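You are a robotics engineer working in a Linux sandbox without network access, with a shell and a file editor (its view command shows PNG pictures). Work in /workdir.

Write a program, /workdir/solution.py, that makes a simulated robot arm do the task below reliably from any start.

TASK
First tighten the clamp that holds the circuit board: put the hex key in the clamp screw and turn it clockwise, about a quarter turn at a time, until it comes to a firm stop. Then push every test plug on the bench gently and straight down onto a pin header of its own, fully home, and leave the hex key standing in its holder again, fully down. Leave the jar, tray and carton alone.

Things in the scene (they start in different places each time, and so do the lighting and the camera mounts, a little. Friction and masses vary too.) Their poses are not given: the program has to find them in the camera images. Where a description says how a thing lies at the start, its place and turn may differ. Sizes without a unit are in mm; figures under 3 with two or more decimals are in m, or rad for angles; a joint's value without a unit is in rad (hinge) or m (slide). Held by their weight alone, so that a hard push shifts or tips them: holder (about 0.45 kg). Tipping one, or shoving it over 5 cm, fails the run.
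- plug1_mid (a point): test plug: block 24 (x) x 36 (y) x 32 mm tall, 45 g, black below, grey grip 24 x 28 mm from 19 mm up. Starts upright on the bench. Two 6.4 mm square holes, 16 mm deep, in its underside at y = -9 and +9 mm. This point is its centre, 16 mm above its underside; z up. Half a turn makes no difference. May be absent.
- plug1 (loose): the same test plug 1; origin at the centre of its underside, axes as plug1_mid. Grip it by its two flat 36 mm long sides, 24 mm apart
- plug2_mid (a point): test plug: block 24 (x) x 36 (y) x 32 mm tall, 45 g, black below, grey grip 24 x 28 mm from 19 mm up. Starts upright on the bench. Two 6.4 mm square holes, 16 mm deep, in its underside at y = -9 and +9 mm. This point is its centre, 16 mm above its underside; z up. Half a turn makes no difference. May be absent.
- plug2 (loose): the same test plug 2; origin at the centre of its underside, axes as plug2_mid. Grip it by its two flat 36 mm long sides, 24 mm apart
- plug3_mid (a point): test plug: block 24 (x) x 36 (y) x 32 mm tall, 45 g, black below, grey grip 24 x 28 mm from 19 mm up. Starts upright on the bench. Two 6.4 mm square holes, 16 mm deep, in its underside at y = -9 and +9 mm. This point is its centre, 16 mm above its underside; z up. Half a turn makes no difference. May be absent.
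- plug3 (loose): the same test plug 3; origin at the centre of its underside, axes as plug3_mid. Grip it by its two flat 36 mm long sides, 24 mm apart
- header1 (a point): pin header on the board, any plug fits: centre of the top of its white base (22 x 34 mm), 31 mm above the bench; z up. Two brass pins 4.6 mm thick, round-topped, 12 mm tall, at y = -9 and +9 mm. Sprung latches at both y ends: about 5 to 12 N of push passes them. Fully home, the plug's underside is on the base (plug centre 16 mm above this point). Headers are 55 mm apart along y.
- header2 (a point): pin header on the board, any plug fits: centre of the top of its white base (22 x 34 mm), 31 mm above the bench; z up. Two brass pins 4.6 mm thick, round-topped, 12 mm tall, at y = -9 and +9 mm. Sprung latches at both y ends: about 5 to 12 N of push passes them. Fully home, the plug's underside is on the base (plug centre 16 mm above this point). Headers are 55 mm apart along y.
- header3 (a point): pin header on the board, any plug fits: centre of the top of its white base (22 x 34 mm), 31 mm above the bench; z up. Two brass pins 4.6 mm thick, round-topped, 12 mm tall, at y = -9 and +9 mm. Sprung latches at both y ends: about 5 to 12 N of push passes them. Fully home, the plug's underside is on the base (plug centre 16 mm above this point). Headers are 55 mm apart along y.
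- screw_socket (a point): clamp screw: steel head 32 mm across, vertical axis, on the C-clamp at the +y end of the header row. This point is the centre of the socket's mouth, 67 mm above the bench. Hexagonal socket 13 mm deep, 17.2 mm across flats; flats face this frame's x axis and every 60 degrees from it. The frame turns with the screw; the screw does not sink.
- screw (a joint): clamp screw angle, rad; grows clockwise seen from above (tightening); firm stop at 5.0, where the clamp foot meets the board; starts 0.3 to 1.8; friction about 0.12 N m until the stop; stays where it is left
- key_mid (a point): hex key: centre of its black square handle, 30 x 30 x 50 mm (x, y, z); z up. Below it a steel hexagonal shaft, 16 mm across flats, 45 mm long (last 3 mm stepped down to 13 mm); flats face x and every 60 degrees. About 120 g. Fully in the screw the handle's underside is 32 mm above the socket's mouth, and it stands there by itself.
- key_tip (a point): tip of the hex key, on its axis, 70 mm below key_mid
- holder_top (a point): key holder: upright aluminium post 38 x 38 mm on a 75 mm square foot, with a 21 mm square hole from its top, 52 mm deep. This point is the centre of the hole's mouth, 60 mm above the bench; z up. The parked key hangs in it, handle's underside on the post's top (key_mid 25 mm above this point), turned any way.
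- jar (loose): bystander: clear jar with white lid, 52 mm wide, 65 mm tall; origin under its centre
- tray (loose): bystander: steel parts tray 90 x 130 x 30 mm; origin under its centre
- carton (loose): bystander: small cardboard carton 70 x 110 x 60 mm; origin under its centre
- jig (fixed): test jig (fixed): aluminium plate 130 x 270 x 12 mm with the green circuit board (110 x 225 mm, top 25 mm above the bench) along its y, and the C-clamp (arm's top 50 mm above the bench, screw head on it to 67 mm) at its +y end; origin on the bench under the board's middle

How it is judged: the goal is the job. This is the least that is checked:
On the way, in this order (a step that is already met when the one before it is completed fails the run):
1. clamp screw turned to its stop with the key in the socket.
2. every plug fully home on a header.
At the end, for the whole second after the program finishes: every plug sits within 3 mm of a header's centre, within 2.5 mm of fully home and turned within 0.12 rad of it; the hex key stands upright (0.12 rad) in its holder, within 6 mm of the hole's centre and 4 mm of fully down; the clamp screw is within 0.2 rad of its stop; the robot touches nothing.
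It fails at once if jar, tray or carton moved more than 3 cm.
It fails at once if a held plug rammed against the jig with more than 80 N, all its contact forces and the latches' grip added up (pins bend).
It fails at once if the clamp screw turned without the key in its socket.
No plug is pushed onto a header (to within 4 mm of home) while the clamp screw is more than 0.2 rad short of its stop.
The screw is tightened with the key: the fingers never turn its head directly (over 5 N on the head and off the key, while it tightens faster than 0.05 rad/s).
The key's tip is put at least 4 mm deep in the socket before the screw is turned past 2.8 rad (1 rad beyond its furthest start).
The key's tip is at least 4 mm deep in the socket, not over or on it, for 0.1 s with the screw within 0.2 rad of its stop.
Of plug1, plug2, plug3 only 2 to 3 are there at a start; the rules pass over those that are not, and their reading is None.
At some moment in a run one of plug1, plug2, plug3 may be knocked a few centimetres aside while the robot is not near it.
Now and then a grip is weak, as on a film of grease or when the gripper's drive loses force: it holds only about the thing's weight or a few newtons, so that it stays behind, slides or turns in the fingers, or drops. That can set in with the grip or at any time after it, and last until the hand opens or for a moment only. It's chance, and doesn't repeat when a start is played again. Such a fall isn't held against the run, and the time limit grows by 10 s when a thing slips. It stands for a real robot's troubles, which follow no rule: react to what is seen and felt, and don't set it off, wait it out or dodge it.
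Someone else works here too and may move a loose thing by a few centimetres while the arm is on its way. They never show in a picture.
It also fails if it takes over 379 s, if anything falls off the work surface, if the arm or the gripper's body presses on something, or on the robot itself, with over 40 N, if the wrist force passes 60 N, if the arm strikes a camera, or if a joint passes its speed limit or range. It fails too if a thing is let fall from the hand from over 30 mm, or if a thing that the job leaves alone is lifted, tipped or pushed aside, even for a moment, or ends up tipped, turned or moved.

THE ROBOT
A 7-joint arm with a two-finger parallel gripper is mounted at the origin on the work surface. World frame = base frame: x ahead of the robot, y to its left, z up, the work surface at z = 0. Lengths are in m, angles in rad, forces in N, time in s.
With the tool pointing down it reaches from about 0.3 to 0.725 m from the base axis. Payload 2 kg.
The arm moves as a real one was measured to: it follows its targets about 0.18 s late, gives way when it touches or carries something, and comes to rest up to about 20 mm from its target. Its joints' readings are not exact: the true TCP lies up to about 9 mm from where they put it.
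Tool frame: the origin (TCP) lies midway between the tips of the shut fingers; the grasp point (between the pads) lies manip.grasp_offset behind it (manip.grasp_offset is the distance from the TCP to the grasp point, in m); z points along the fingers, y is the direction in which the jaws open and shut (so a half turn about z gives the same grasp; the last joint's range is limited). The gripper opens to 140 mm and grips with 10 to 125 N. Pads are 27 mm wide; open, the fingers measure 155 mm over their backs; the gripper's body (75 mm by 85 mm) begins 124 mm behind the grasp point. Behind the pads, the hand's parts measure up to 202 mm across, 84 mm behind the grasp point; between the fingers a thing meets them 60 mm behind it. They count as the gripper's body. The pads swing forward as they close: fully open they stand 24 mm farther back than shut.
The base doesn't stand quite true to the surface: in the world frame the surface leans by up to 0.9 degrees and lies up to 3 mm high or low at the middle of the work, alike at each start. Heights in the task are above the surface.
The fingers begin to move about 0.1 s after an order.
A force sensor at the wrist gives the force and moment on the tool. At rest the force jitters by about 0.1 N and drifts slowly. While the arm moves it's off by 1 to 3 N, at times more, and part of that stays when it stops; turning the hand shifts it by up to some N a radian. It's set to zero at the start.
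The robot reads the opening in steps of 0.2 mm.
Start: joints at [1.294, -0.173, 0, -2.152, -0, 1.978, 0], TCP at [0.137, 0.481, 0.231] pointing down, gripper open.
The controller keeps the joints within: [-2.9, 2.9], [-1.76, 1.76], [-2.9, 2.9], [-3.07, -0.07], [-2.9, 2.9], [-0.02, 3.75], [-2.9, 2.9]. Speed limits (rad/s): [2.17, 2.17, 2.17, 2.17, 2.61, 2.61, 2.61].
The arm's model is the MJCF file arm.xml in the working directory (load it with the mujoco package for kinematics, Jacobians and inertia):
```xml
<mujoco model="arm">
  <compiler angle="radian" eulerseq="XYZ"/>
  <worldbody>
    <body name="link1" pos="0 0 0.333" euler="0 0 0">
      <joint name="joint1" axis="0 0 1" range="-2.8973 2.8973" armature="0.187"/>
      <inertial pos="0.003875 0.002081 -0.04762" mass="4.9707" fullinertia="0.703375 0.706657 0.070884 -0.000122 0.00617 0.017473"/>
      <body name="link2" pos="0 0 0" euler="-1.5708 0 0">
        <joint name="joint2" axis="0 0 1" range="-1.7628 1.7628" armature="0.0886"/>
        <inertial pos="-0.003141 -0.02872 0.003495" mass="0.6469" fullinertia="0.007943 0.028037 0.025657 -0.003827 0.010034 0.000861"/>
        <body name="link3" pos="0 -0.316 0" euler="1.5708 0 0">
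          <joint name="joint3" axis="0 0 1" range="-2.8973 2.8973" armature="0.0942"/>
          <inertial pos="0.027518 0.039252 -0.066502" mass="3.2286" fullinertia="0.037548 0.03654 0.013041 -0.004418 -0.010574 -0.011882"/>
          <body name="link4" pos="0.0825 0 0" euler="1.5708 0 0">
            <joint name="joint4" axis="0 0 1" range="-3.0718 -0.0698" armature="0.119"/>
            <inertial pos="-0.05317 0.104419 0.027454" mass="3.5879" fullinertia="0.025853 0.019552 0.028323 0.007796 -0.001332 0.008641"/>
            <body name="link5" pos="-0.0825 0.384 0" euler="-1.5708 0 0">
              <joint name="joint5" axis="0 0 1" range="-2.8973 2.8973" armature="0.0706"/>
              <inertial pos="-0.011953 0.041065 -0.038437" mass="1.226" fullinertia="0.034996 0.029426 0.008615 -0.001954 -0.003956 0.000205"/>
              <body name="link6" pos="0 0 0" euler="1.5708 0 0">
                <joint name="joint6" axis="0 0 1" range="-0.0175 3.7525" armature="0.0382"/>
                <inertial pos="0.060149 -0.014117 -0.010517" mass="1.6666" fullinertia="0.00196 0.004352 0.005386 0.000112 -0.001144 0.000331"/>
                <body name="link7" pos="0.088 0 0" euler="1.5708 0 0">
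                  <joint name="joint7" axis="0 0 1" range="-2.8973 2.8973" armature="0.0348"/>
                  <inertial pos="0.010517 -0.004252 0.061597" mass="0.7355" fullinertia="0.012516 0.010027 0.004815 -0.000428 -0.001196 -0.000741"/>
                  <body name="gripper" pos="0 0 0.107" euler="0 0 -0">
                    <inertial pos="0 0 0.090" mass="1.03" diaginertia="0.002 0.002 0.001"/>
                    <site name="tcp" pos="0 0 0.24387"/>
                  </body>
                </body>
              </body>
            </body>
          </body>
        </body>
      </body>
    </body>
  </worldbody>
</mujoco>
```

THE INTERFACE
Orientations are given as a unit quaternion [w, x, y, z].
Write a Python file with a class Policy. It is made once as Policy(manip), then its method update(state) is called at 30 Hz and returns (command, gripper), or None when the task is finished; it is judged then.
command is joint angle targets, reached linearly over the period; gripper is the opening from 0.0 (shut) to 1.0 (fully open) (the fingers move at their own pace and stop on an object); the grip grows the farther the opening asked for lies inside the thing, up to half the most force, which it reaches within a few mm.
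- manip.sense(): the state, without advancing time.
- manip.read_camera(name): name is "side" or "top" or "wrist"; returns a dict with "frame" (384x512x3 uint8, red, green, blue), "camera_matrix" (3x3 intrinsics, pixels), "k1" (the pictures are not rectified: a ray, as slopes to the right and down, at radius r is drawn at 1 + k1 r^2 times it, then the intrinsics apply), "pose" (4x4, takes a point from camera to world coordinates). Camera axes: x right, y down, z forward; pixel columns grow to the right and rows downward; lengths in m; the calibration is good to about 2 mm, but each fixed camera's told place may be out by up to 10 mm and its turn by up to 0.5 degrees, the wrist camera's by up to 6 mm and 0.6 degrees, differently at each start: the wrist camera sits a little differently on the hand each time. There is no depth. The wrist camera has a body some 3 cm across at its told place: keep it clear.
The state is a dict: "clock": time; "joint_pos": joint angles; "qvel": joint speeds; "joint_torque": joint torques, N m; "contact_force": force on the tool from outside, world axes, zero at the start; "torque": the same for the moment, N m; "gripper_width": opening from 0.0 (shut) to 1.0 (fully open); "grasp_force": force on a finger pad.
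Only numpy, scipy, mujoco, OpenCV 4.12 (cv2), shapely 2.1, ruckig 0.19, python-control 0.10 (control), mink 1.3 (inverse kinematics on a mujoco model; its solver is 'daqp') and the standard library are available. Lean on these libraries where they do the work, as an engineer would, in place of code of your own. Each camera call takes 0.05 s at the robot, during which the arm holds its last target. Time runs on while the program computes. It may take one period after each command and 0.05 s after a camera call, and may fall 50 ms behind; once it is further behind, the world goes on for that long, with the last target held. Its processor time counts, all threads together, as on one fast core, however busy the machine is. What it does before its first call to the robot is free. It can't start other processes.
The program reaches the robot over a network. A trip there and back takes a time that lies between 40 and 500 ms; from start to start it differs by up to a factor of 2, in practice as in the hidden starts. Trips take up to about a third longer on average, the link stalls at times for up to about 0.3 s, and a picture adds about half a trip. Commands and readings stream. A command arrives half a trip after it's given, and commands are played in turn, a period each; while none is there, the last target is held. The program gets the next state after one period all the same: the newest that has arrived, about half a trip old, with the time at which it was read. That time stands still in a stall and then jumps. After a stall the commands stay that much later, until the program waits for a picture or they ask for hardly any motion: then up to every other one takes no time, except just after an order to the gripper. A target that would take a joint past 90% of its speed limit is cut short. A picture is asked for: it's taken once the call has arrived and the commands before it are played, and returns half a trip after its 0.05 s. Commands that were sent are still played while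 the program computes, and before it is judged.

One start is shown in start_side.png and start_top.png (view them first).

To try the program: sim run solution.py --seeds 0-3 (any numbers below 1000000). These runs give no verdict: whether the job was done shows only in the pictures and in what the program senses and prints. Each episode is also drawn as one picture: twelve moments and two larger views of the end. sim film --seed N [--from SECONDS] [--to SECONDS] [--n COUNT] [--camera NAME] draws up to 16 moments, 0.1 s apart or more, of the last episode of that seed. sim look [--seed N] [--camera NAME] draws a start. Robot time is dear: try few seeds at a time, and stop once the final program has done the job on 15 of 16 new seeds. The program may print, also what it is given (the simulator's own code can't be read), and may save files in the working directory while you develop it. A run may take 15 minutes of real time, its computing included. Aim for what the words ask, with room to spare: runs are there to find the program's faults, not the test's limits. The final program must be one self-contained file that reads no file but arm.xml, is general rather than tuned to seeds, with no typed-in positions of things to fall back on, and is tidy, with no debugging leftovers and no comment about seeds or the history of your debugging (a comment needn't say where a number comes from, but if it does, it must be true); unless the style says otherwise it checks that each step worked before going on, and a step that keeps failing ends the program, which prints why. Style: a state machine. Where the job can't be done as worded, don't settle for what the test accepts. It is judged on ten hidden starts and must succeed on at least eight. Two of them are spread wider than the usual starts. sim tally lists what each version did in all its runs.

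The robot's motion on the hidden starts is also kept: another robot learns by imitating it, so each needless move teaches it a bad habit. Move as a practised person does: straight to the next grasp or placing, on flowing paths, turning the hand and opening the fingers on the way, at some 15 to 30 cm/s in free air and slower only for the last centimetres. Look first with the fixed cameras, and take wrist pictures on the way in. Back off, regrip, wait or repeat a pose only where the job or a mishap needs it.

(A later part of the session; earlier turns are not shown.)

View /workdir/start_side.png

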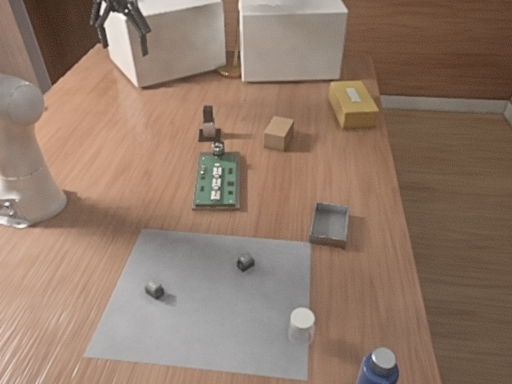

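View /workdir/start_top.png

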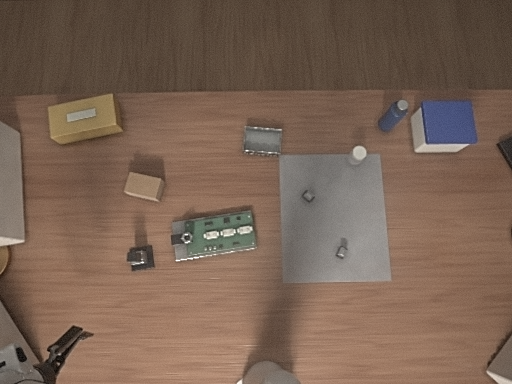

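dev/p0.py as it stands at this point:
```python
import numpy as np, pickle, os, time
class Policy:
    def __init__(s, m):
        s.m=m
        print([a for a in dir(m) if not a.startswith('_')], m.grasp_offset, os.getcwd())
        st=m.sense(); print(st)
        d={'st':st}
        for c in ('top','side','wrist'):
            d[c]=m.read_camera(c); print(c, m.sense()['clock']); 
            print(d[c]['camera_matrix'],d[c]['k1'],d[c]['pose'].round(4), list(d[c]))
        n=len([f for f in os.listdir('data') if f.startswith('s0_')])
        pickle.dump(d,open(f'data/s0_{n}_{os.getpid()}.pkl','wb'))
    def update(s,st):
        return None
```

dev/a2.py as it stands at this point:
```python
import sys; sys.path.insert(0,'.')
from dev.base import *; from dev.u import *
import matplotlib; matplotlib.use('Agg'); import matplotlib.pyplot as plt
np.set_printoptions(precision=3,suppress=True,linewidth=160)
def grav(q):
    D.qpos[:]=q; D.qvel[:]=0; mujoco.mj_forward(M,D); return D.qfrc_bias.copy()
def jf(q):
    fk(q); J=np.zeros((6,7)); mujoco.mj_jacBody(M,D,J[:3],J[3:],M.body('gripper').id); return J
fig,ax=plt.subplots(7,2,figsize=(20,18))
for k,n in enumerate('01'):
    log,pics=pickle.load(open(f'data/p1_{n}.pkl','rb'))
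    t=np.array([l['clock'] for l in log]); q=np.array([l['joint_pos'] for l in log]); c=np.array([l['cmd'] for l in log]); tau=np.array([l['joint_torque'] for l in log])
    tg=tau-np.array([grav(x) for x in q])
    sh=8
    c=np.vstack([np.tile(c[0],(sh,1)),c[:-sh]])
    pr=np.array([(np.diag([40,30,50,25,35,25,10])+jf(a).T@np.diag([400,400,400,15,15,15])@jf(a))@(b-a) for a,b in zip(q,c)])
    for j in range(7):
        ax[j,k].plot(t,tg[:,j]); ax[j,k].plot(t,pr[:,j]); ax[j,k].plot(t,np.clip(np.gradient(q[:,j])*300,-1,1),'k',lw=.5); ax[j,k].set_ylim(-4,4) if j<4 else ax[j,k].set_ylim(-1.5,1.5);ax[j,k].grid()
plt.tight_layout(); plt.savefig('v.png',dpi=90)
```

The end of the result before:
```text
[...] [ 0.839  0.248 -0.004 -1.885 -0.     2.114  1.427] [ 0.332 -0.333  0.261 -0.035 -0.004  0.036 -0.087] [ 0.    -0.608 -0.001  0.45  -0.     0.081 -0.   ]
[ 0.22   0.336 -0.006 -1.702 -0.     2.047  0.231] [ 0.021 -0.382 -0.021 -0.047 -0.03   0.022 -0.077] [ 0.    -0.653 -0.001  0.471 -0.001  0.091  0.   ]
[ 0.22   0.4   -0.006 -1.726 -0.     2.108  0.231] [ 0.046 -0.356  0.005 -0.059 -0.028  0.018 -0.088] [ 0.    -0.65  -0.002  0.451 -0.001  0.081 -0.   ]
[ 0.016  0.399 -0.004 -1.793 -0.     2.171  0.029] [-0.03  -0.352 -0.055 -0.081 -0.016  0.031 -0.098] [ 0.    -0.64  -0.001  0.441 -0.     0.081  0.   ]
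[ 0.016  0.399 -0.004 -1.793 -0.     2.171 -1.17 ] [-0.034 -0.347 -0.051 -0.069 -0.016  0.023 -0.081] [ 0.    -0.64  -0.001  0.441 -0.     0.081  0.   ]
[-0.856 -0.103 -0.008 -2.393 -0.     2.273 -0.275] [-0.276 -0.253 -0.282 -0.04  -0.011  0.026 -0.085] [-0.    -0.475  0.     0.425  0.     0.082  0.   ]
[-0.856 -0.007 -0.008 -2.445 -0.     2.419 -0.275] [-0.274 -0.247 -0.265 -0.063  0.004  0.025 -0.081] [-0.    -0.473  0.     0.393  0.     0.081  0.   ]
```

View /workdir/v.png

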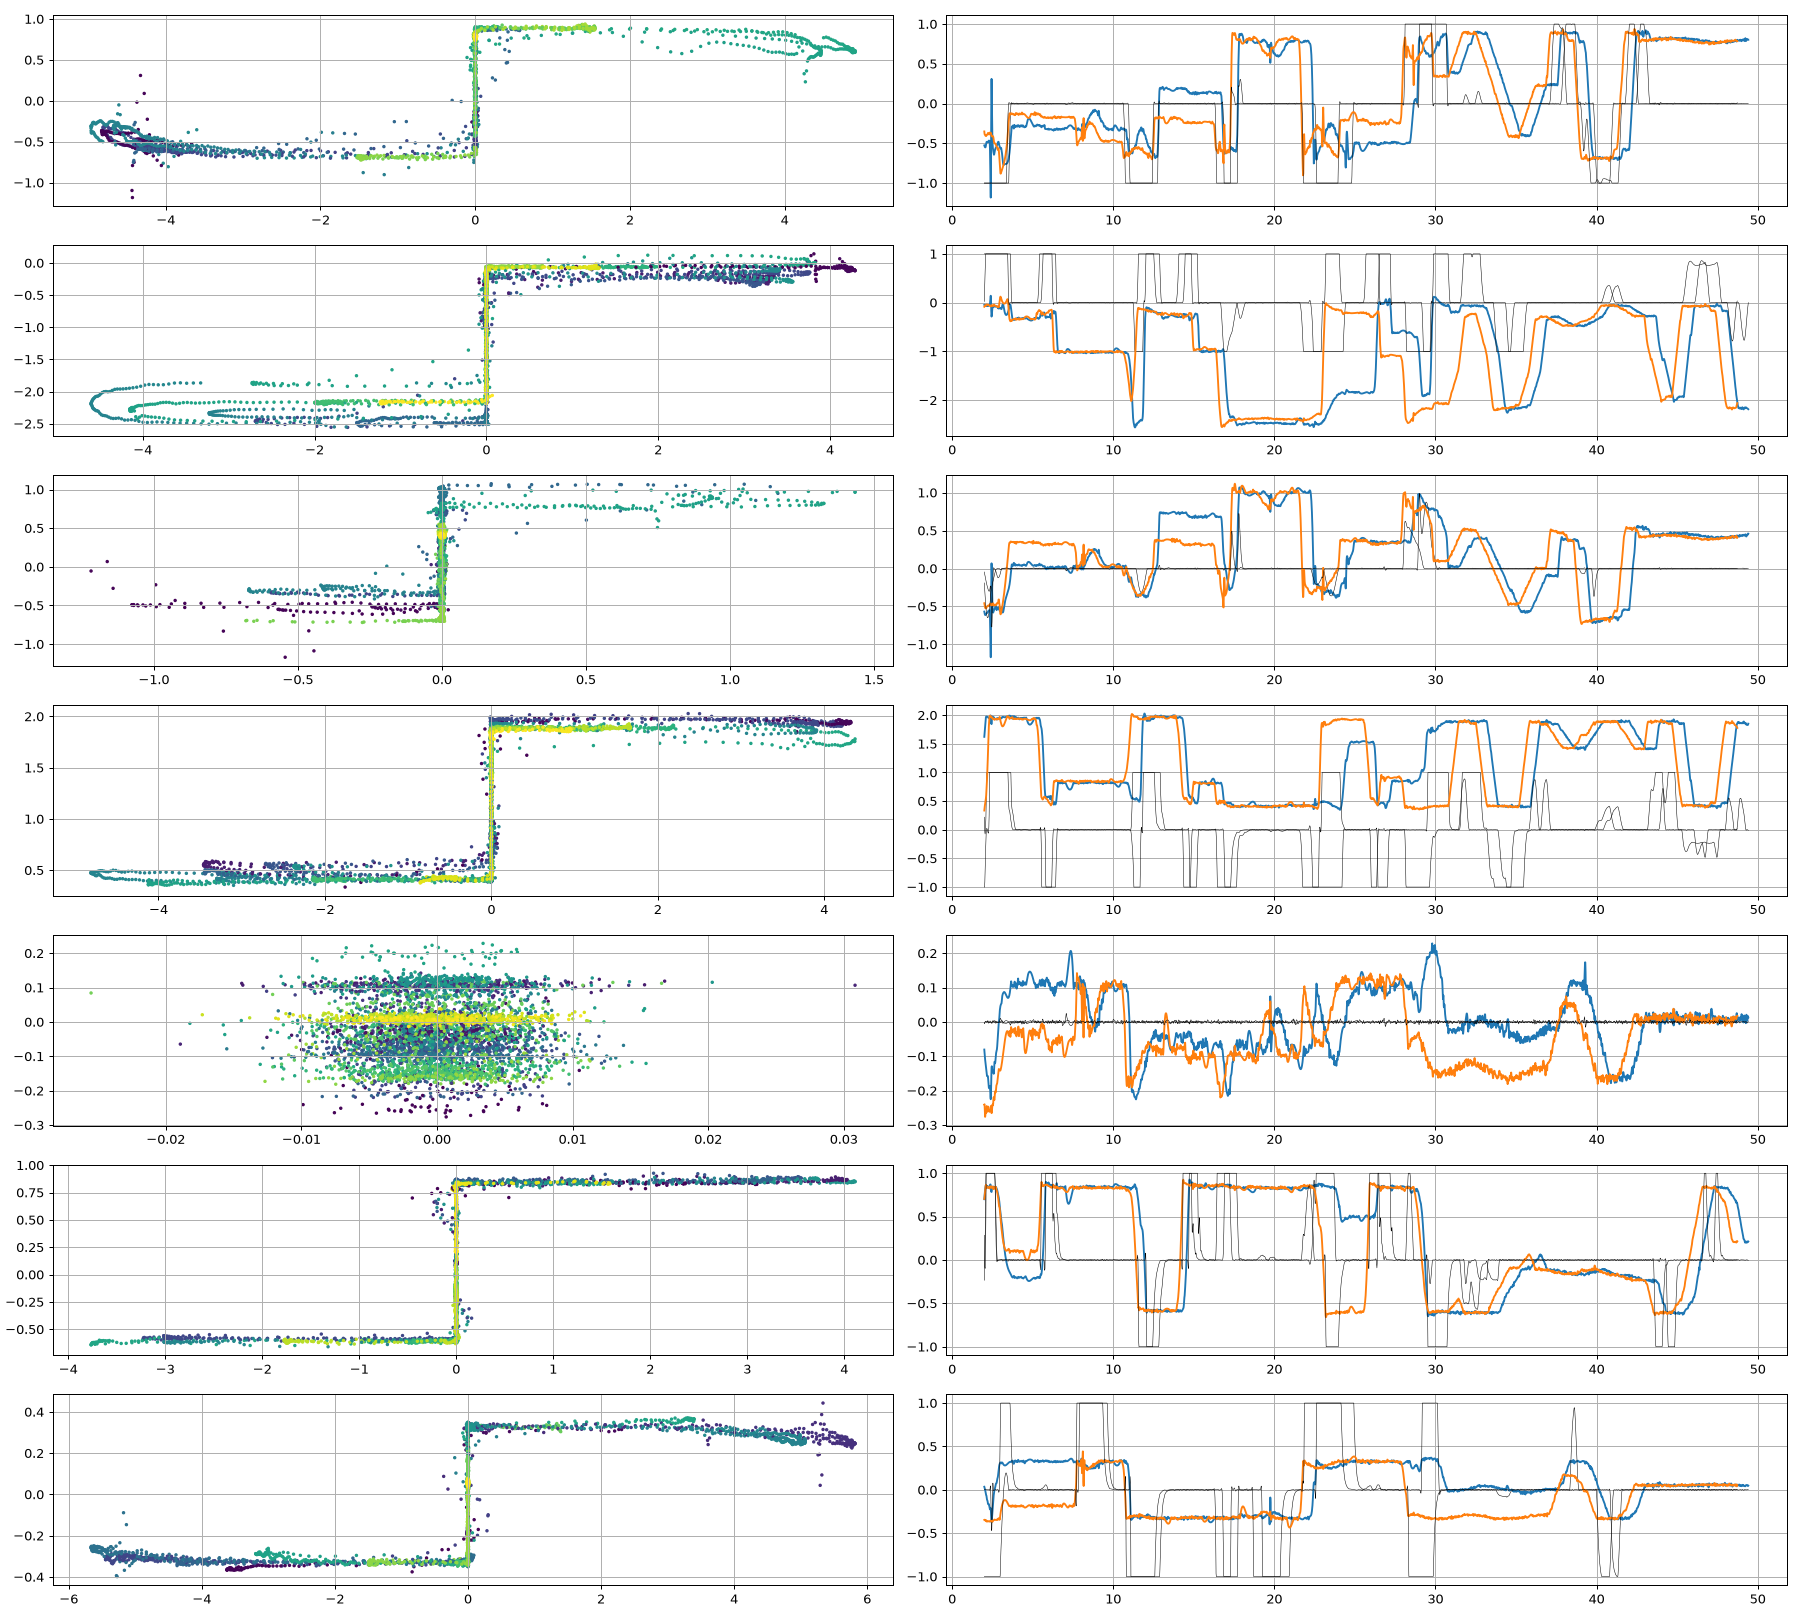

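```bash
cd /workdir; rm data/s0_*; cat > dev/p0.py <<'E'
import numpy as np, pickle
class Policy:
    def __init__(s, m):
        d={c:m.read_camera(c) for c in ('top','side','wrist')}; d['st']=m.sense()
        k=int(abs(d['top']['pose'][0,3])*1e7); print(k, round(d['st']['clock']/3,2))
        pickle.dump(d,open(f'data/s0_{k}.pkl','wb'))
    def update(s,st):
        return None
E
sim run dev/p0.py --seeds 0-23 > o.txt; python - <<'E'
import re,os
t=open('o.txt').read()
for s,k,l in re.findall(r'seed (\d+): ran.*?printed:\s+(\d+) ([\d.]+)',t,re.S):
    os.rename(f'data/s0_{k}.pkl',f'data/st{int(s):02d}.pkl'); print(s,l,end='; ')
from dev.u import *
ims=[]
for s in range(24):
    d=pickle.load(open(f'data/st{s:02d}.pkl','rb')); f=d['wrist']['frame']
    ims.append(cv2.resize(np.hstack([f[205:275,125:185],f[205:275,385:445]]),None,fx=4,fy=4,interpolation=cv2.INTER_CUBIC))
cv2.imwrite('v0.png',np.vstack([np.hstack(ims[4*r:4*r+4]) for r in range(6)])[...,::-1])
ims=[]
for n,(x,y,a) in zip('01',[(.64,.04,-.3),(.615,.06,.27)]):
    log,pics=pickle.load(open(f'data/p1_{n}.pkl','rb')); c=pics[8]
    U,V=np.meshgrid(np.arange(-.17,.19,.0002),np.arange(-.085,.085,.0002))
    P=np.stack([x+V*np.cos(a)-U*np.sin(a),y+V*np.sin(a)+U*np.cos(a),U*0+.025],-1)
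    uv=proj(c,P).astype(np.float32); ims.append(cv2.remap(c['frame'],uv[...,0],uv[...,1],cv2.INTER_CUBIC))
cv2.imwrite('v1.png',np.vstack(ims)[...,::-1])
E
```

View /workdir/v0.png

View /workdir/v1.png

```text
0 0.38; 1 0.33; 2 0.46; 3 0.33; 4 0.53; 5 0.46; 6 0.53; 7 0.41; 8 0.45; 9 0.34; 10 0.46; 11 0.49; 12 0.49; 13 0.53; 14 0.47; 15 0.36; 16 0.51; 17 0.51; 18 0.55; 19 0.36; 20 0.38; 21 0.37; 22 0.41; 23 0.37;
```

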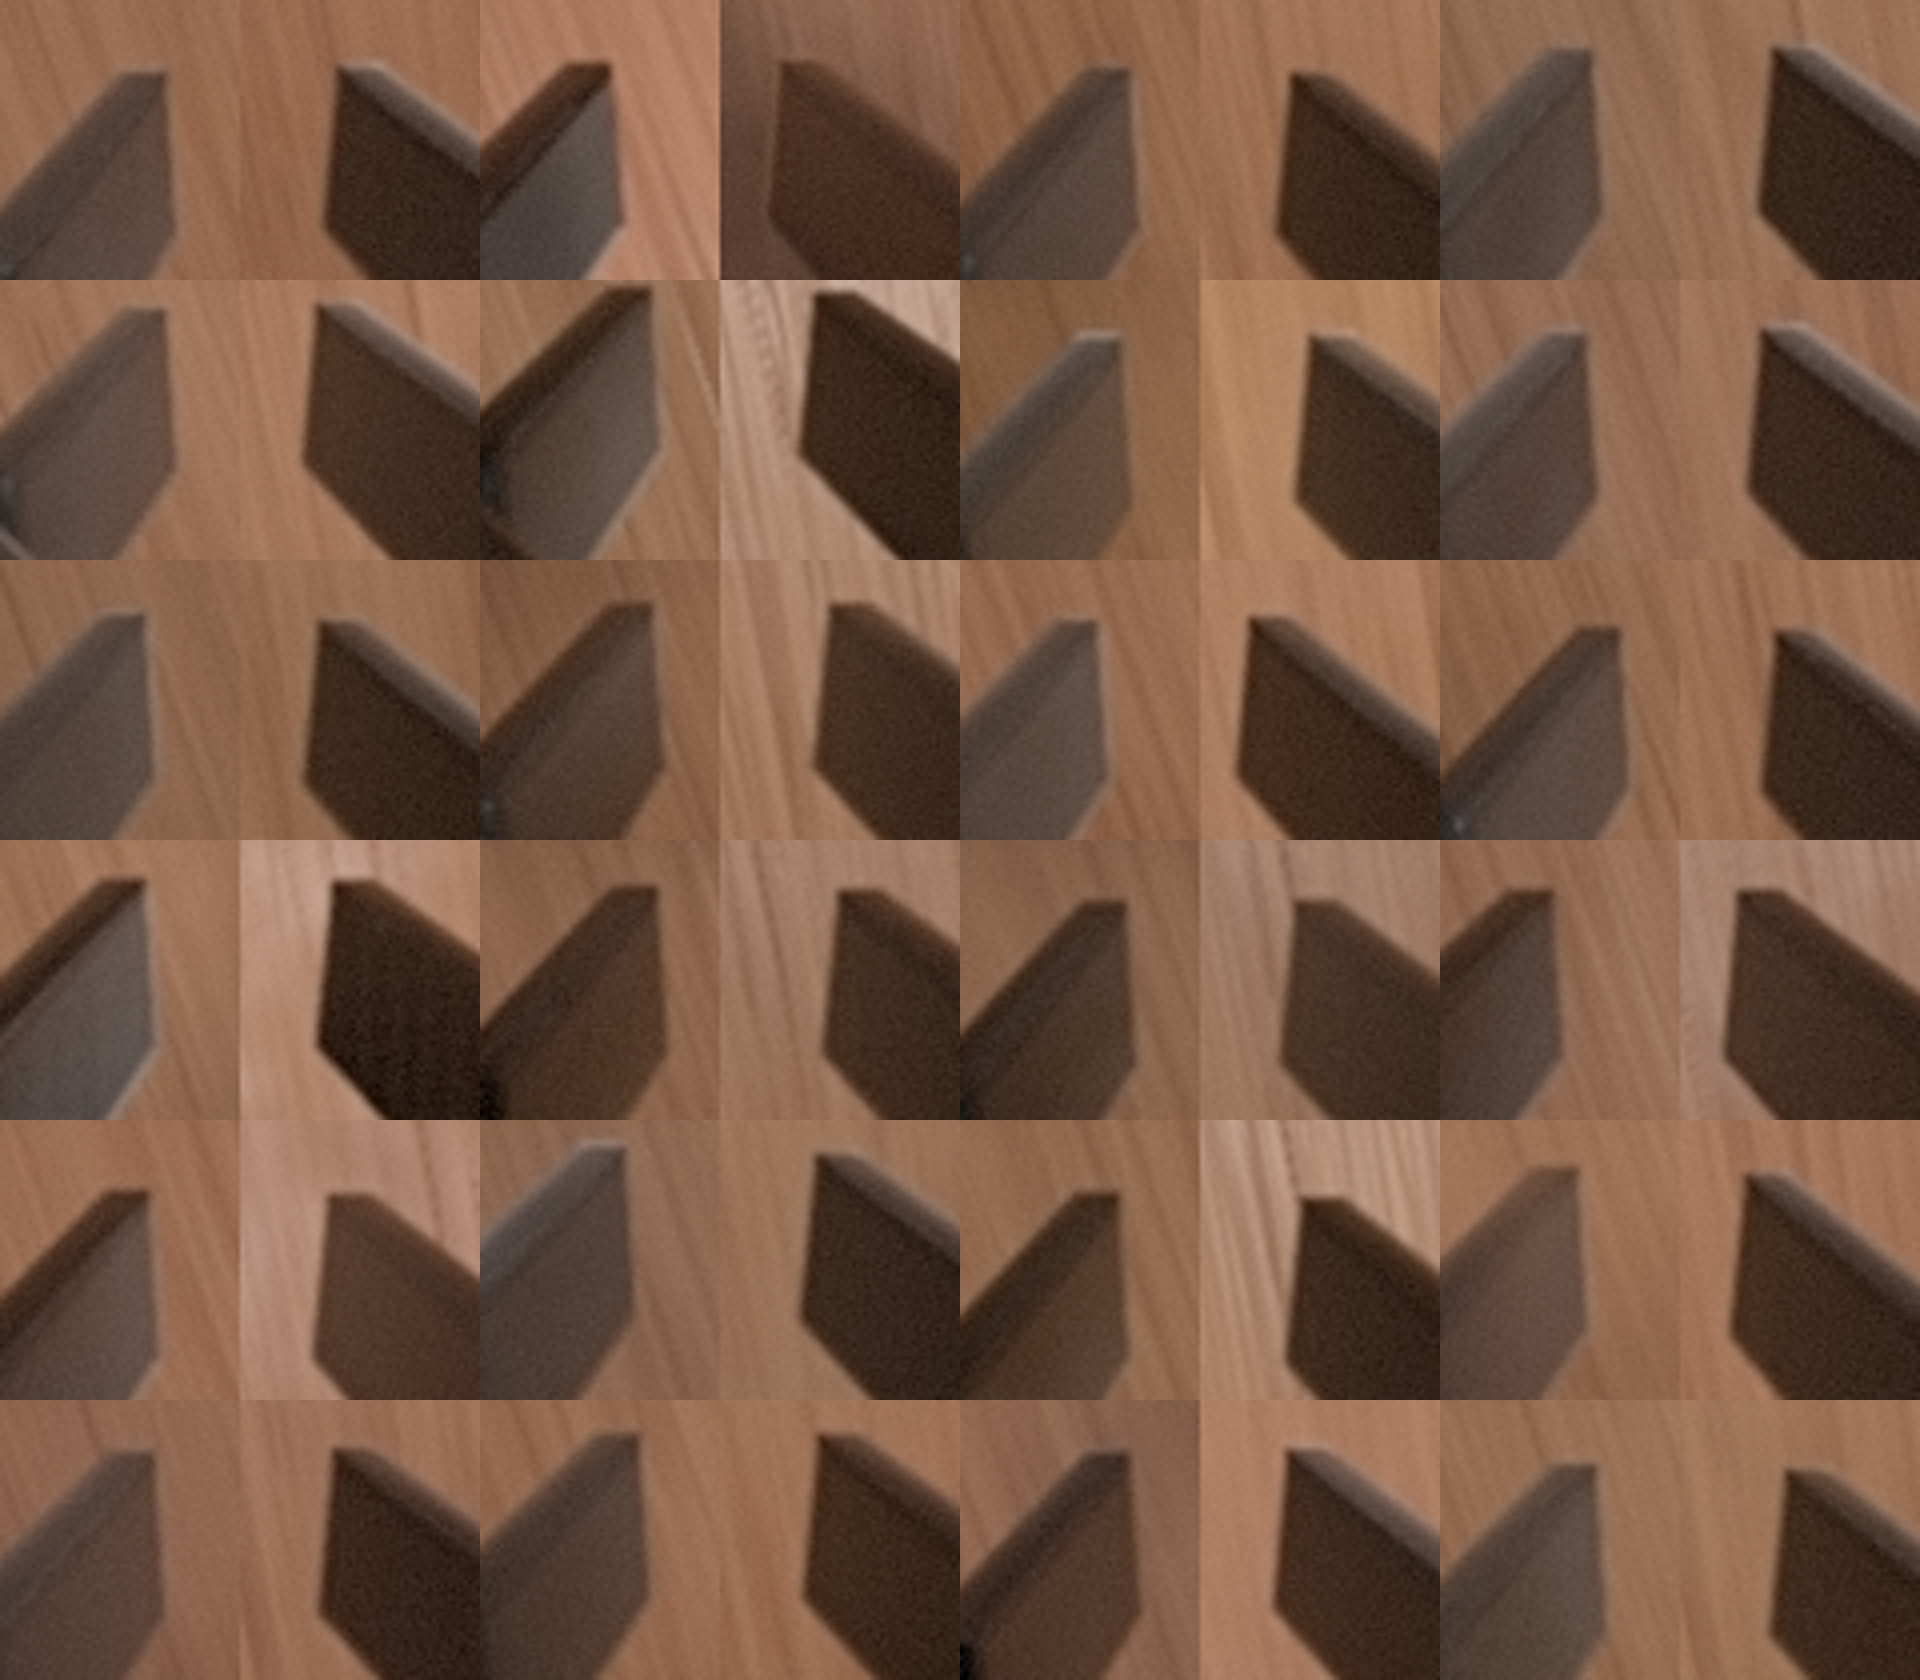

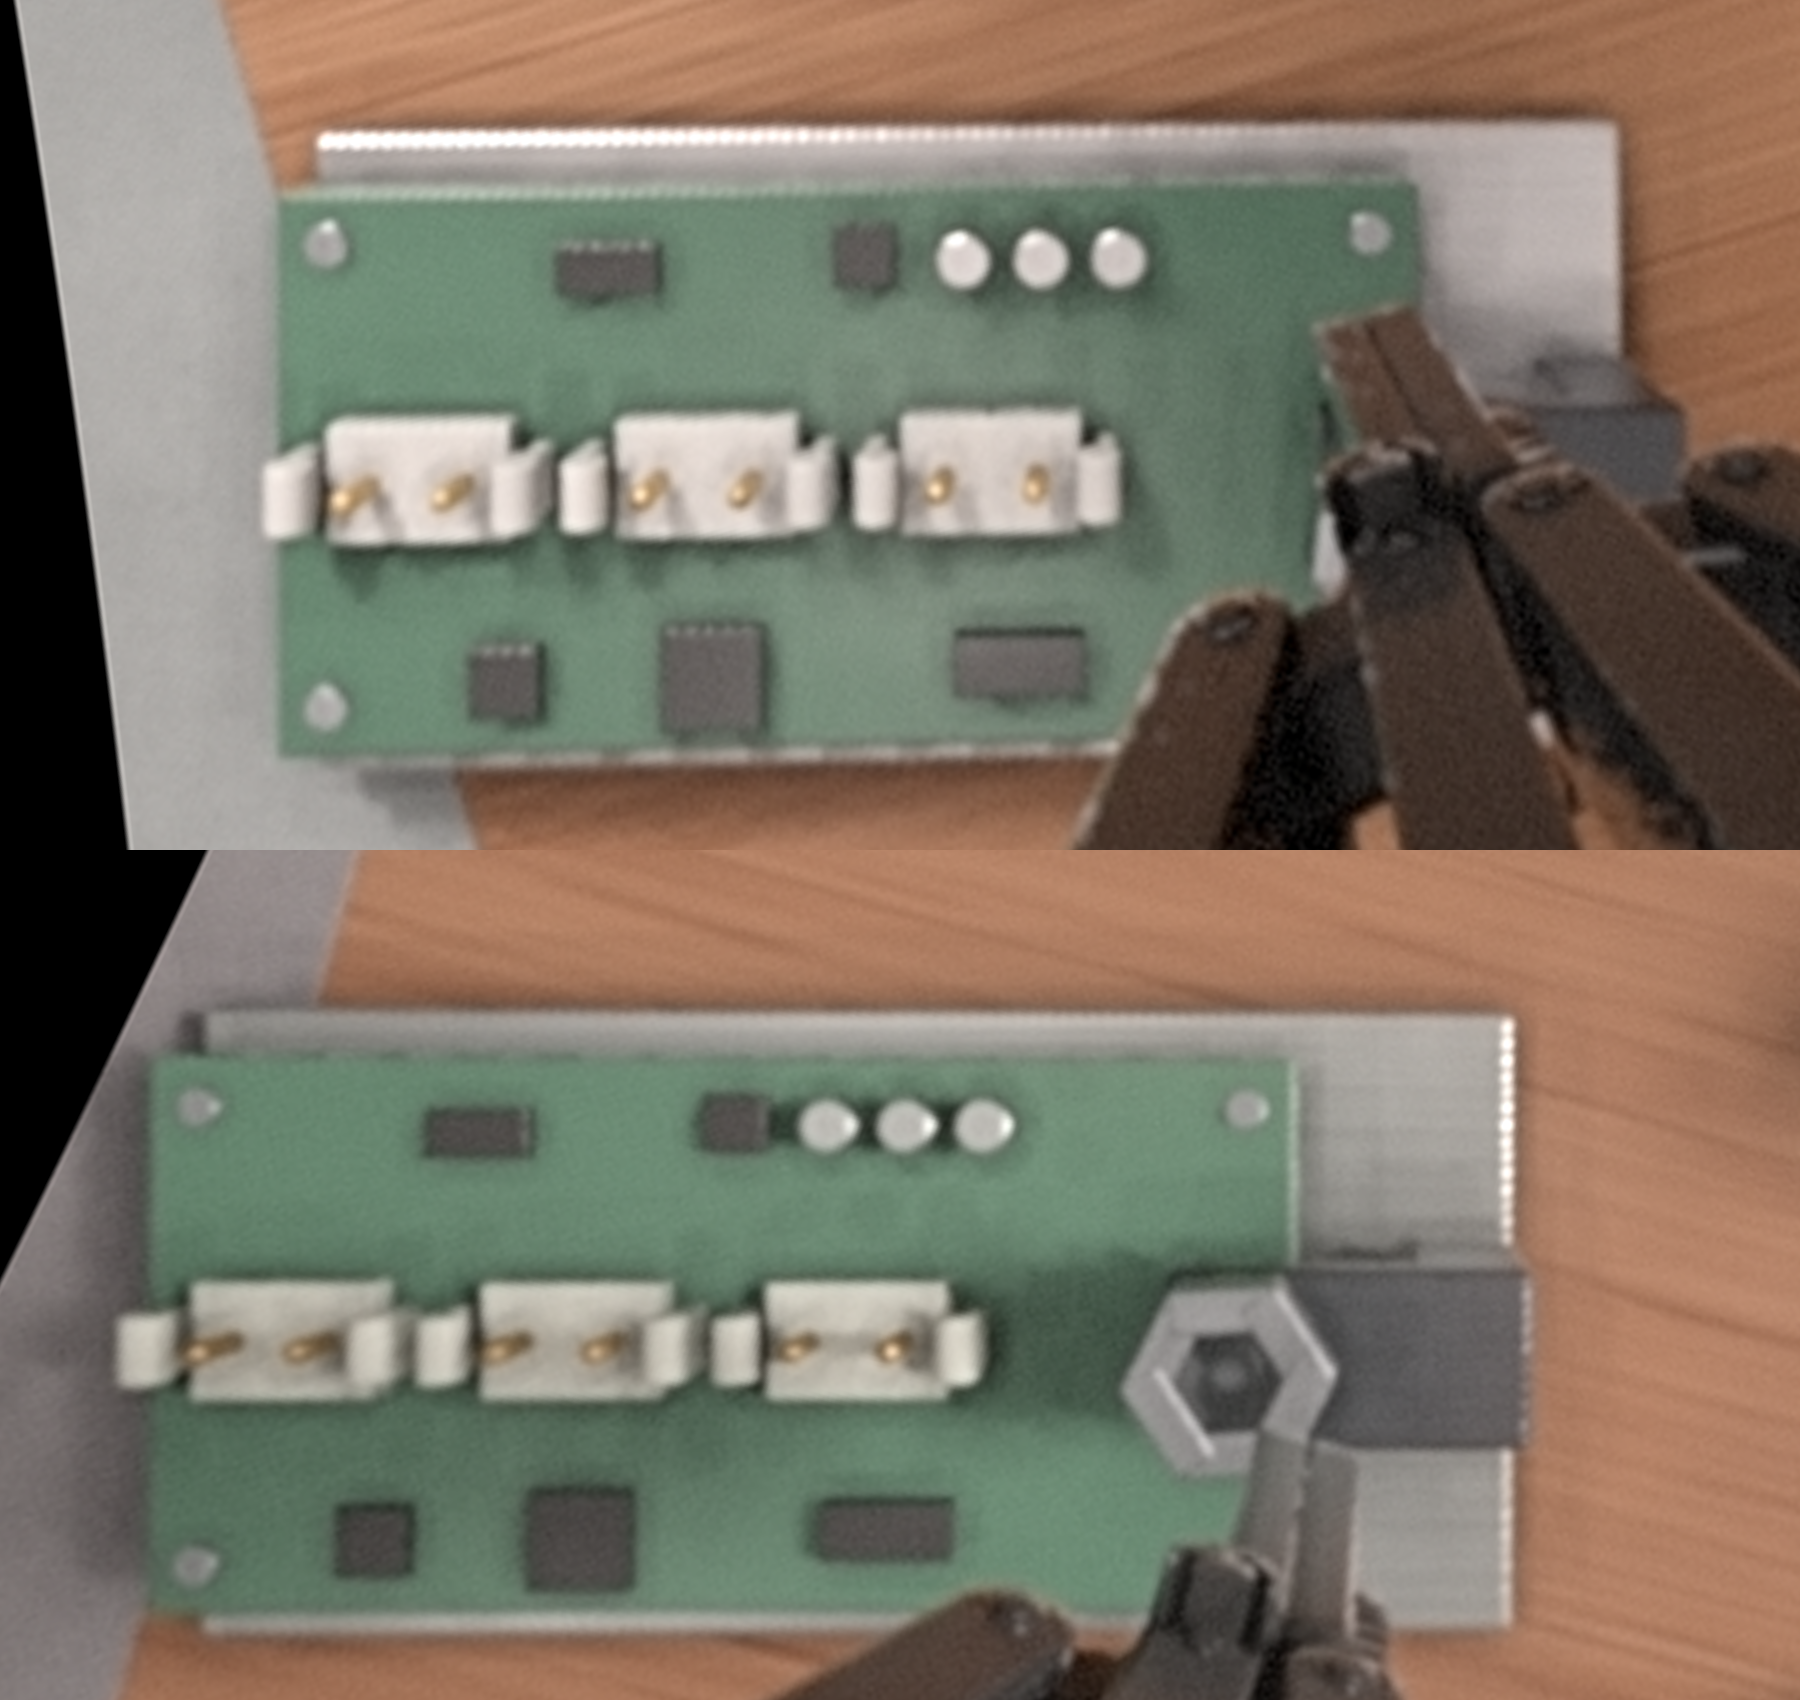

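```bash
cd /workdir; mkdir -p src; cat > src/10_fit.py <<'E'
# ---------------------------------------------------------------- geometry

def frame(position=(0, 0, 0), yaw=0.0, lean=(0, 0, 0)):
    """4x4 pose: a turn about z, then a small rotation vector, then a shift."""
    c, s = np.cos(yaw), np.sin(yaw)
    pose = np.eye(4)
    pose[:3, :3] = cv2.Rodrigues(np.array(lean, float))[0] @ [[c, -s, 0], [s, c, 0], [0, 0, 1]]
    pose[:3, 3] = position
    return pose


def apply(pose, points):
    return np.asarray(points, float) @ pose[:3, :3].T + pose[:3, 3]


def heading(pose):
    return np.arctan2(pose[1, 0], pose[0, 0])


def wrap(angle, period=2 * np.pi):
    return (angle + period / 2) % period - period / 2


# ---------------------------------------------------------------- edge fitting

ANY, BRIGHT, DARK, GREEN = range(4)     # how a face looks beside its surroundings


class Edges:
    """Points along a model's edges, with their directions and the contrast expected there.

    Lines are given in mm and run anticlockwise round the face they bound, as the camera sees it."""

    def __init__(self, lines, step=3.0, inset=1.5):
        points, along, look = [], [], []
        for start, end, kind in lines:
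            start, end = np.array(start, float), np.array(end, float)
            length = np.linalg.norm(end - start)
            for s in np.linspace(inset, length - inset, max(2, round(length / step))):
                points.append(start + (end - start) * s / length)
                along.append((end - start) / length)
                look.append(kind)
        self.points, self.along, self.look = np.array(points) * MM, np.array(along), np.array(look)


def outline(corners, kind=ANY):
    return [(a, b, kind) for a, b in zip(corners, [*corners[1:], corners[0]])]


def rectangle(width, length, z, x=0.0, y=0.0):
    return [(x + i * width / 2, y + j * length / 2, z) for i, j in ((1, -1), (1, 1), (-1, 1), (-1, -1))]


def hexagon(flats, z):
    radius = flats / np.sqrt(3)
    return [(radius * np.cos(a), radius * np.sin(a), z) for a in np.pi / 6 + np.arange(6) * np.pi / 3]


class Fit(NamedTuple):
    x: np.ndarray           # the fitted parameters
    support: np.ndarray     # for each part, the share of its visible points that lie on an edge
    spread: np.ndarray      # standard deviation of each parameter


class View:
    """One picture with its camera model."""

    def __init__(self, shot, pose):
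        self.image = shot["frame"].astype(np.float32)
        self.matrix, self.k1, self.pose = np.asarray(shot["camera_matrix"]), shot["k1"], np.asarray(pose)
        self.hidden = np.zeros(self.image.shape[:2], np.uint8)

    def project(self, points):
        local = (points - self.pose[:3, 3]) @ self.pose[:3, :3]
        slopes = local[..., :2] / local[..., 2:]
        slopes = slopes * (1 + self.k1 * (slopes ** 2).sum(-1, keepdims=True))
        return slopes * np.diag(self.matrix)[:2] + self.matrix[:2, 2]

    def locate(self, pixel, z):
        """The point at height z that is drawn at this pixel."""
        slopes = cv2.undistortPoints(np.float64([[pixel]]), self.matrix, np.array([self.k1, 0, 0, 0]))
        ray = self.pose[:3, :3] @ [*slopes.ravel(), 1]
        return self.pose[:3, 3] + ray * (z - self.pose[2, 3]) / ray[2]

    def sample(self, pixels):
        return cv2.remap(self.image, pixels.astype(np.float32), None, cv2.INTER_CUBIC,
                         borderMode=cv2.BORDER_REPLICATE)

    def hide(self, points):
        """Leave out of all fits whatever lies behind the hull of these points."""
        cv2.fillConvexPoly(self.hidden, cv2.convexHull(np.int32(self.project(points).round())), 1)

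    def visible(self, pixels):
        rows, cols = self.hidden.shape
        inside = ((pixels > 4) & (pixels < [cols - 5, rows - 5])).all(-1)
        u, v = np.int32(np.where(inside[:, None], pixels, 0).round()).T
        return inside & (self.hidden[v, u] == 0)

    def draw(self, parts, poses):
        """Pixels of the parts' edge points and the outward normals there."""
        pixels = self.pixels(parts, poses)
        ahead = np.vstack([apply(p, e.points + MM * e.along) for e, p in zip(parts, poses)])
        along = self.project(ahead) - pixels
        along /= np.linalg.norm(along, axis=1, keepdims=True)
        return pixels, np.c_[-along[:, 1], along[:, 0]]

    def pixels(self, parts, poses):
        return self.project(np.vstack([apply(p, e.points) for e, p in zip(parts, poses)]))

    def find_edges(self, pixels, normals, look, reach):
        """Offset (pixels) and strength of the best edge along each normal."""
        steps = np.arange(-reach - 1, reach + 1.01, 0.5)
        line = pixels[:, None] + steps[:, None] * normals[:, None]
        across = normals[:, None, ::-1] * [1, -1]
        profile = sum(self.sample(line + k * across) for k in (-1, 0, 1)) / 3
        rise = profile[:, 2:] - profile[:, :-2]
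        grey = rise.mean(2)
        response = np.choose(look[:, None], [np.sqrt((rise ** 2).mean(2)), -grey, grey,
                                             (rise[..., 0] + rise[..., 2]) / 2 - rise[..., 1]])
        left, mid, right = response[:, :-2], response[:, 1:-1], response[:, 2:]
        steps = steps[2:-2]
        peaks = np.where((mid >= left) & (mid > right) & (mid > 0), mid, 0)
        best = (np.sqrt(peaks) * np.exp(-0.5 * (steps / reach) ** 2)).argmax(1)
        at = np.arange(len(best)), best
        bend = np.minimum(left[at] - 2 * mid[at] + right[at], -1e-6)
        return steps[best] + np.clip(0.25 * (left[at] - right[at]) / bend, -0.3, 0.3), peaks[at]

    def fit(self, parts, place, prior, sigma, start=None, reaches=(4, 3, 2, 1.5, 1.5)):
        """Robust Gauss-Newton fit of the parameters x; place(x) gives the pose of each part."""
        prior, sigma = np.array(prior, float), np.array(sigma, float)
        x = prior.copy() if start is None else np.array(start, float)
        look = np.concatenate([e.look for e in parts])
        for reach in reaches:
            pixels, normals = self.draw(parts, place(x))
            seen = self.visible(pixels)
            offset, strength = self.find_edges(pixels, normals, look, reach)
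            jacobian = np.stack([((self.pixels(parts, place(x + d)) - pixels) * normals).sum(1)
                                 for d in np.eye(len(x)) * 1e-5], 1) / 1e-5
            trust = seen * strength ** 2 / (strength ** 2 + FAINT_EDGE ** 2) / EDGE_NOISE ** 2
            step = np.zeros(len(x))
            for scale in (reach, reach / 2, reach / 3, reach / 4):
                weight = trust / (1 + ((offset - jacobian @ step) / scale) ** 2) ** 2
                information = jacobian.T @ (weight[:, None] * jacobian) + np.diag(sigma ** -2)
                step = np.linalg.solve(information, jacobian.T @ (weight * offset) + (prior - x) / sigma ** 2)
            x += step
        good = seen & (abs(offset - jacobian @ step) < 0.7) & (strength > FAINT_EDGE / 2)
        cuts = np.cumsum([len(e.look) for e in parts])[:-1]
        support = [g.sum() / max(s.sum(), len(s) / 4) for g, s in zip(np.split(good, cuts), np.split(seen, cuts))]
        return Fit(x, np.array(support), np.sqrt(np.diag(np.linalg.inv(information))))

    def search(self, parts, candidates, radius):
        """Slide each candidate (a pose for each part) over the picture, up to radius pixels.

        Returns (score, index of the candidate, shift in pixels) for each, the best first."""
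        drawn = [self.draw(parts, poses) for poses in candidates]
        every = np.vstack([pixels for pixels, _ in drawn])
        low = np.floor(every.min(0)).astype(int) - radius - 1
        high = np.ceil(every.max(0)).astype(int) + radius + 2
        grid = np.stack(np.meshgrid(*map(np.arange, low, high)), -1).astype(np.float32)
        patch = cv2.remap(self.image, grid, None, cv2.INTER_NEAREST, borderMode=cv2.BORDER_REPLICATE)
        hidden = cv2.remap(self.hidden, grid, None, cv2.INTER_NEAREST, borderValue=1) > 0
        patch = cv2.GaussianBlur(patch, (0, 0), 0.7)
        gx, gy = (cv2.Sobel(patch, -1, *order, scale=1 / 8) for order in ((1, 0), (0, 1)))
        xx, xy, yy = ((a * b).mean(2) for a, b in ((gx, gx), (gx, gy), (gy, gy)))
        total = xx + yy + FAINT_EDGE ** 2
        maps = []
        for angle in np.arange(12) * np.pi / 12:
            c, s = np.cos(angle), np.sin(angle)
            share = (c * c * xx + 2 * c * s * xy + s * s * yy) / total
            maps.append(np.where(hidden, 0.15, share * share).astype(np.float32))
        size, found = 2 * radius + 1, []
        for index, (pixels, normals) in enumerate(drawn):
            bins = np.round(np.arctan2(normals[:, 1], normals[:, 0]) * 12 / np.pi).astype(int) % 12
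            score = np.zeros((size, size), np.float32)
            for (u, v), b in zip(np.round(pixels).astype(int) - low - radius, bins):
                score += maps[b][v:v + size, u:u + size]
            _, top, _, where = cv2.minMaxLoc(score)
            found.append((top / len(pixels), index, np.array(where) - radius))
        return sorted(found, key=lambda f: -f[0])


E
cat > dev/v.py <<'E'
import sys; sys.path.insert(0,'.')
import numpy as np, cv2, pickle, glob, time
from typing import NamedTuple
from dev.base import fk
np.set_printoptions(precision=2,suppress=True,linewidth=170)
MM=1e-3; FAINT_EDGE=5.; EDGE_NOISE=.4
exec(open('src/10_fit.py').read())
def show(v,parts,poses,k=4,half=None,ctr=None):
    px,n=v.draw(parts,poses); vis=v.visible(px)
    c=(px.min(0)+px.max(0))/2 if ctr is None else np.array(ctr); h=np.array(half if half is not None else (px.max(0)-px.min(0))/2+10).astype(int)
    lo=np.round(c).astype(int)-h
    A=np.array([[k,0,-k*lo[0]],[0,k,-k*lo[1]]],float)
    im=cv2.warpAffine(v.image.astype(np.uint8),A,tuple(int(a) for a in 2*h*k),flags=cv2.INTER_CUBIC)
    for p,o in zip(px,vis): cv2.circle(im,tuple(np.int32((p-lo)*k*8)),8,(255,255,0) if o else (255,0,0),-1,cv2.LINE_AA,3)
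    return im
def sheet(ims,n,f='v.png'):
    ims=list(ims)+[ims[0]*0]*(-len(ims)%n)
    cv2.imwrite(f,np.vstack([np.hstack(ims[i:i+n]) for i in range(0,len(ims),n)])[...,::-1])
E
cat > dev/c1.py <<'E'
from dev.v import *
from scipy.optimize import least_squares
def pads(g):
    a,w,z,t,sl,sl2=g
    L=[]
    for s in (1,-1):
        ls=[((-a,s*w,z),(a,s*w,z)),((a,s*w,z),(a,s*(w+sl),z-40)),((-a,s*(w+t+sl2),z-40),(-a,s*(w+t),z)),((-a,s*(w+t),z),(-a,s*w,z))]
        L+=[(p,q,DARK) if s>0 else (q,p,DARK) for p,q in ls]
    return Edges(L,step=1.5,inset=1.2)
V=[]
for s in range(24):
    d=pickle.load(open(f'data/st{s:02d}.pkl','rb')); X=np.linalg.inv(fk(d['st']['joint_pos']))@d['wrist']['pose']; V.append(View(d['wrist'],X))
print(X.round(5).tolist())
g=np.array([11,70,-24,7,0,0.])
C=X[:3,3]
place=lambda x:[frame(C+x[:3],0,x[3:])@frame(-C)]
sig=[.003]*3+[.005]*3
for it in range(6):
    E=pads(g); xs=[];A=[];b=[];S=[]
    for v in V:
        sc,_,sh=v.search([E],[[np.eye(4)]],18)[0]
        f=v.fit([E],place,np.zeros(6),sig,start=[sh[1]*.00058,-sh[0]*.00058,0,0,0,0],reaches=(6,4,3,2,1.5,1.5)); xs.append(f.x); S.append(f.support[0])
        px,n=v.draw([E],place(f.x)); off,st=v.find_edges(px,n,E.look,2)
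        Jx=np.stack([((v.pixels([E],place(f.x+d))-px)*n).sum(1)/1e-5 for d in np.eye(6)*1e-5],1)
        Jg=np.stack([((v.pixels([pads(g+d)],place(f.x))-px)*n).sum(1)/1e-3 for d in np.eye(6)*1e-3],1)
        w=1/(1+(off/.4)**2)/.4
        Jx=np.vstack([Jx*w[:,None],np.diag(1/np.array(sig))]); Jg=np.vstack([Jg*w[:,None],np.zeros((6,6))]); r=np.r_[off*w,-f.x/sig]
        P=np.eye(len(r))-Jx@np.linalg.pinv(Jx); A.append(P@Jg); b.append(P@r)
    g+=np.linalg.lstsq(np.vstack(A),np.concatenate(b),rcond=None)[0]; print(g)
xs=np.array(xs); print(np.c_[xs*1e3,S]); print(xs.mean(0)*1e3,xs.std(0)*1e3,f.spread*1e3)
sheet([show(V[i],[E],place(xs[i]),4,(190,50)) for i in (1,6,8)],1)
E
python -m dev.c1
```

View /workdir/v.png

```text
[[0.00101, 0.97401, 0.22652, -0.07609], [-1.0, 0.00105, -8e-05, 0.01168], [-0.00032, -0.22652, 0.97401, -0.22454], [0.0, 0.0, 0.0, 1.0]]
[ 11.1   70.59 -21.6    7.09   0.02   0.03]
[ 11.05  70.25 -21.93   7.1    0.03   0.05]
[ 11.05  70.35 -21.69   7.18   0.03   0.07]
[ 11.03  70.27 -21.57   7.22   0.03   0.08]
[ 11.04  70.35 -21.19   7.28   0.04   0.12]
[ 11.02  70.26 -21.18   7.36   0.08   0.13]
[[  2.02  -4.05   1.06  -3.16   2.99  -6.41   0.32]
 [ -1.28   2.97  -1.27   1.63   0.33   6.24   0.33]
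 [  4.07  -2.53   0.61  -7.78   2.94 -16.15   0.31]
 [ -0.64  -2.42  -0.27  -1.45  -0.77  -5.2    0.37]
 [ -4.08  -0.86   5.4    0.1   -1.47   2.96   0.36]
 [ -3.25  -2.4    3.17  -5.49  -1.27 -14.44   0.39]
 [ -2.01  -1.65  -4.17   0.17   1.46  -4.9    0.29]
 [ -2.22   0.89  -0.73   0.86   0.12   0.87   0.45]
 [ -0.71   1.69   1.79  -4.34   0.73  -6.33   0.36]
 [ -0.35  -3.51  -0.33  -2.44   1.48 -11.98   0.27]
 [  2.49   1.1   -2.84  -6.05   2.29  -8.83   0.39]
 [  3.98  -3.92   3.17  -4.04   2.18 -11.9    0.32]
 [ -0.85  -0.1   -3.39  -5.06   0.68 -13.79   0.37]
 [ -0.33  -1.38   8.36   8.21  -1.91  13.97   0.19]
 [  5.14  -1.12   2.43   7.91   2.47   9.21   0.4 ]
 [ -2.58   5.15  -0.41   0.93  -1.58   9.14   0.28]
 [  3.4   -0.88  -0.37  -5.09   1.87  -9.48   0.26]
 [ -5.05   1.13  -1.86  -3.08  -3.46  -4.99   0.34]
 [  3.02   1.9   -3.73   1.61   2.18   4.98   0.21]
 [  0.67   1.01  -2.16  -5.96   0.82  -9.37   0.23]
 [ -3.12  -0.38  -1.72   1.4   -1.6    3.28   0.24]
 [ -5.16  -0.98   0.08  -0.42  -2.14  -2.37   0.23]
 [ -1.2   -1.43   2.51   1.33  -0.58   1.5    0.29]
 [ -1.24  -0.46   1.47  -2.34   0.08  -2.65   0.26]]
[-0.39 -0.51  0.28 -1.36  0.33 -3.19] [2.87 2.17 2.89 3.97 1.77 8.1 ] [0.77 1.   0.61 3.87 4.17 2.68]
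```

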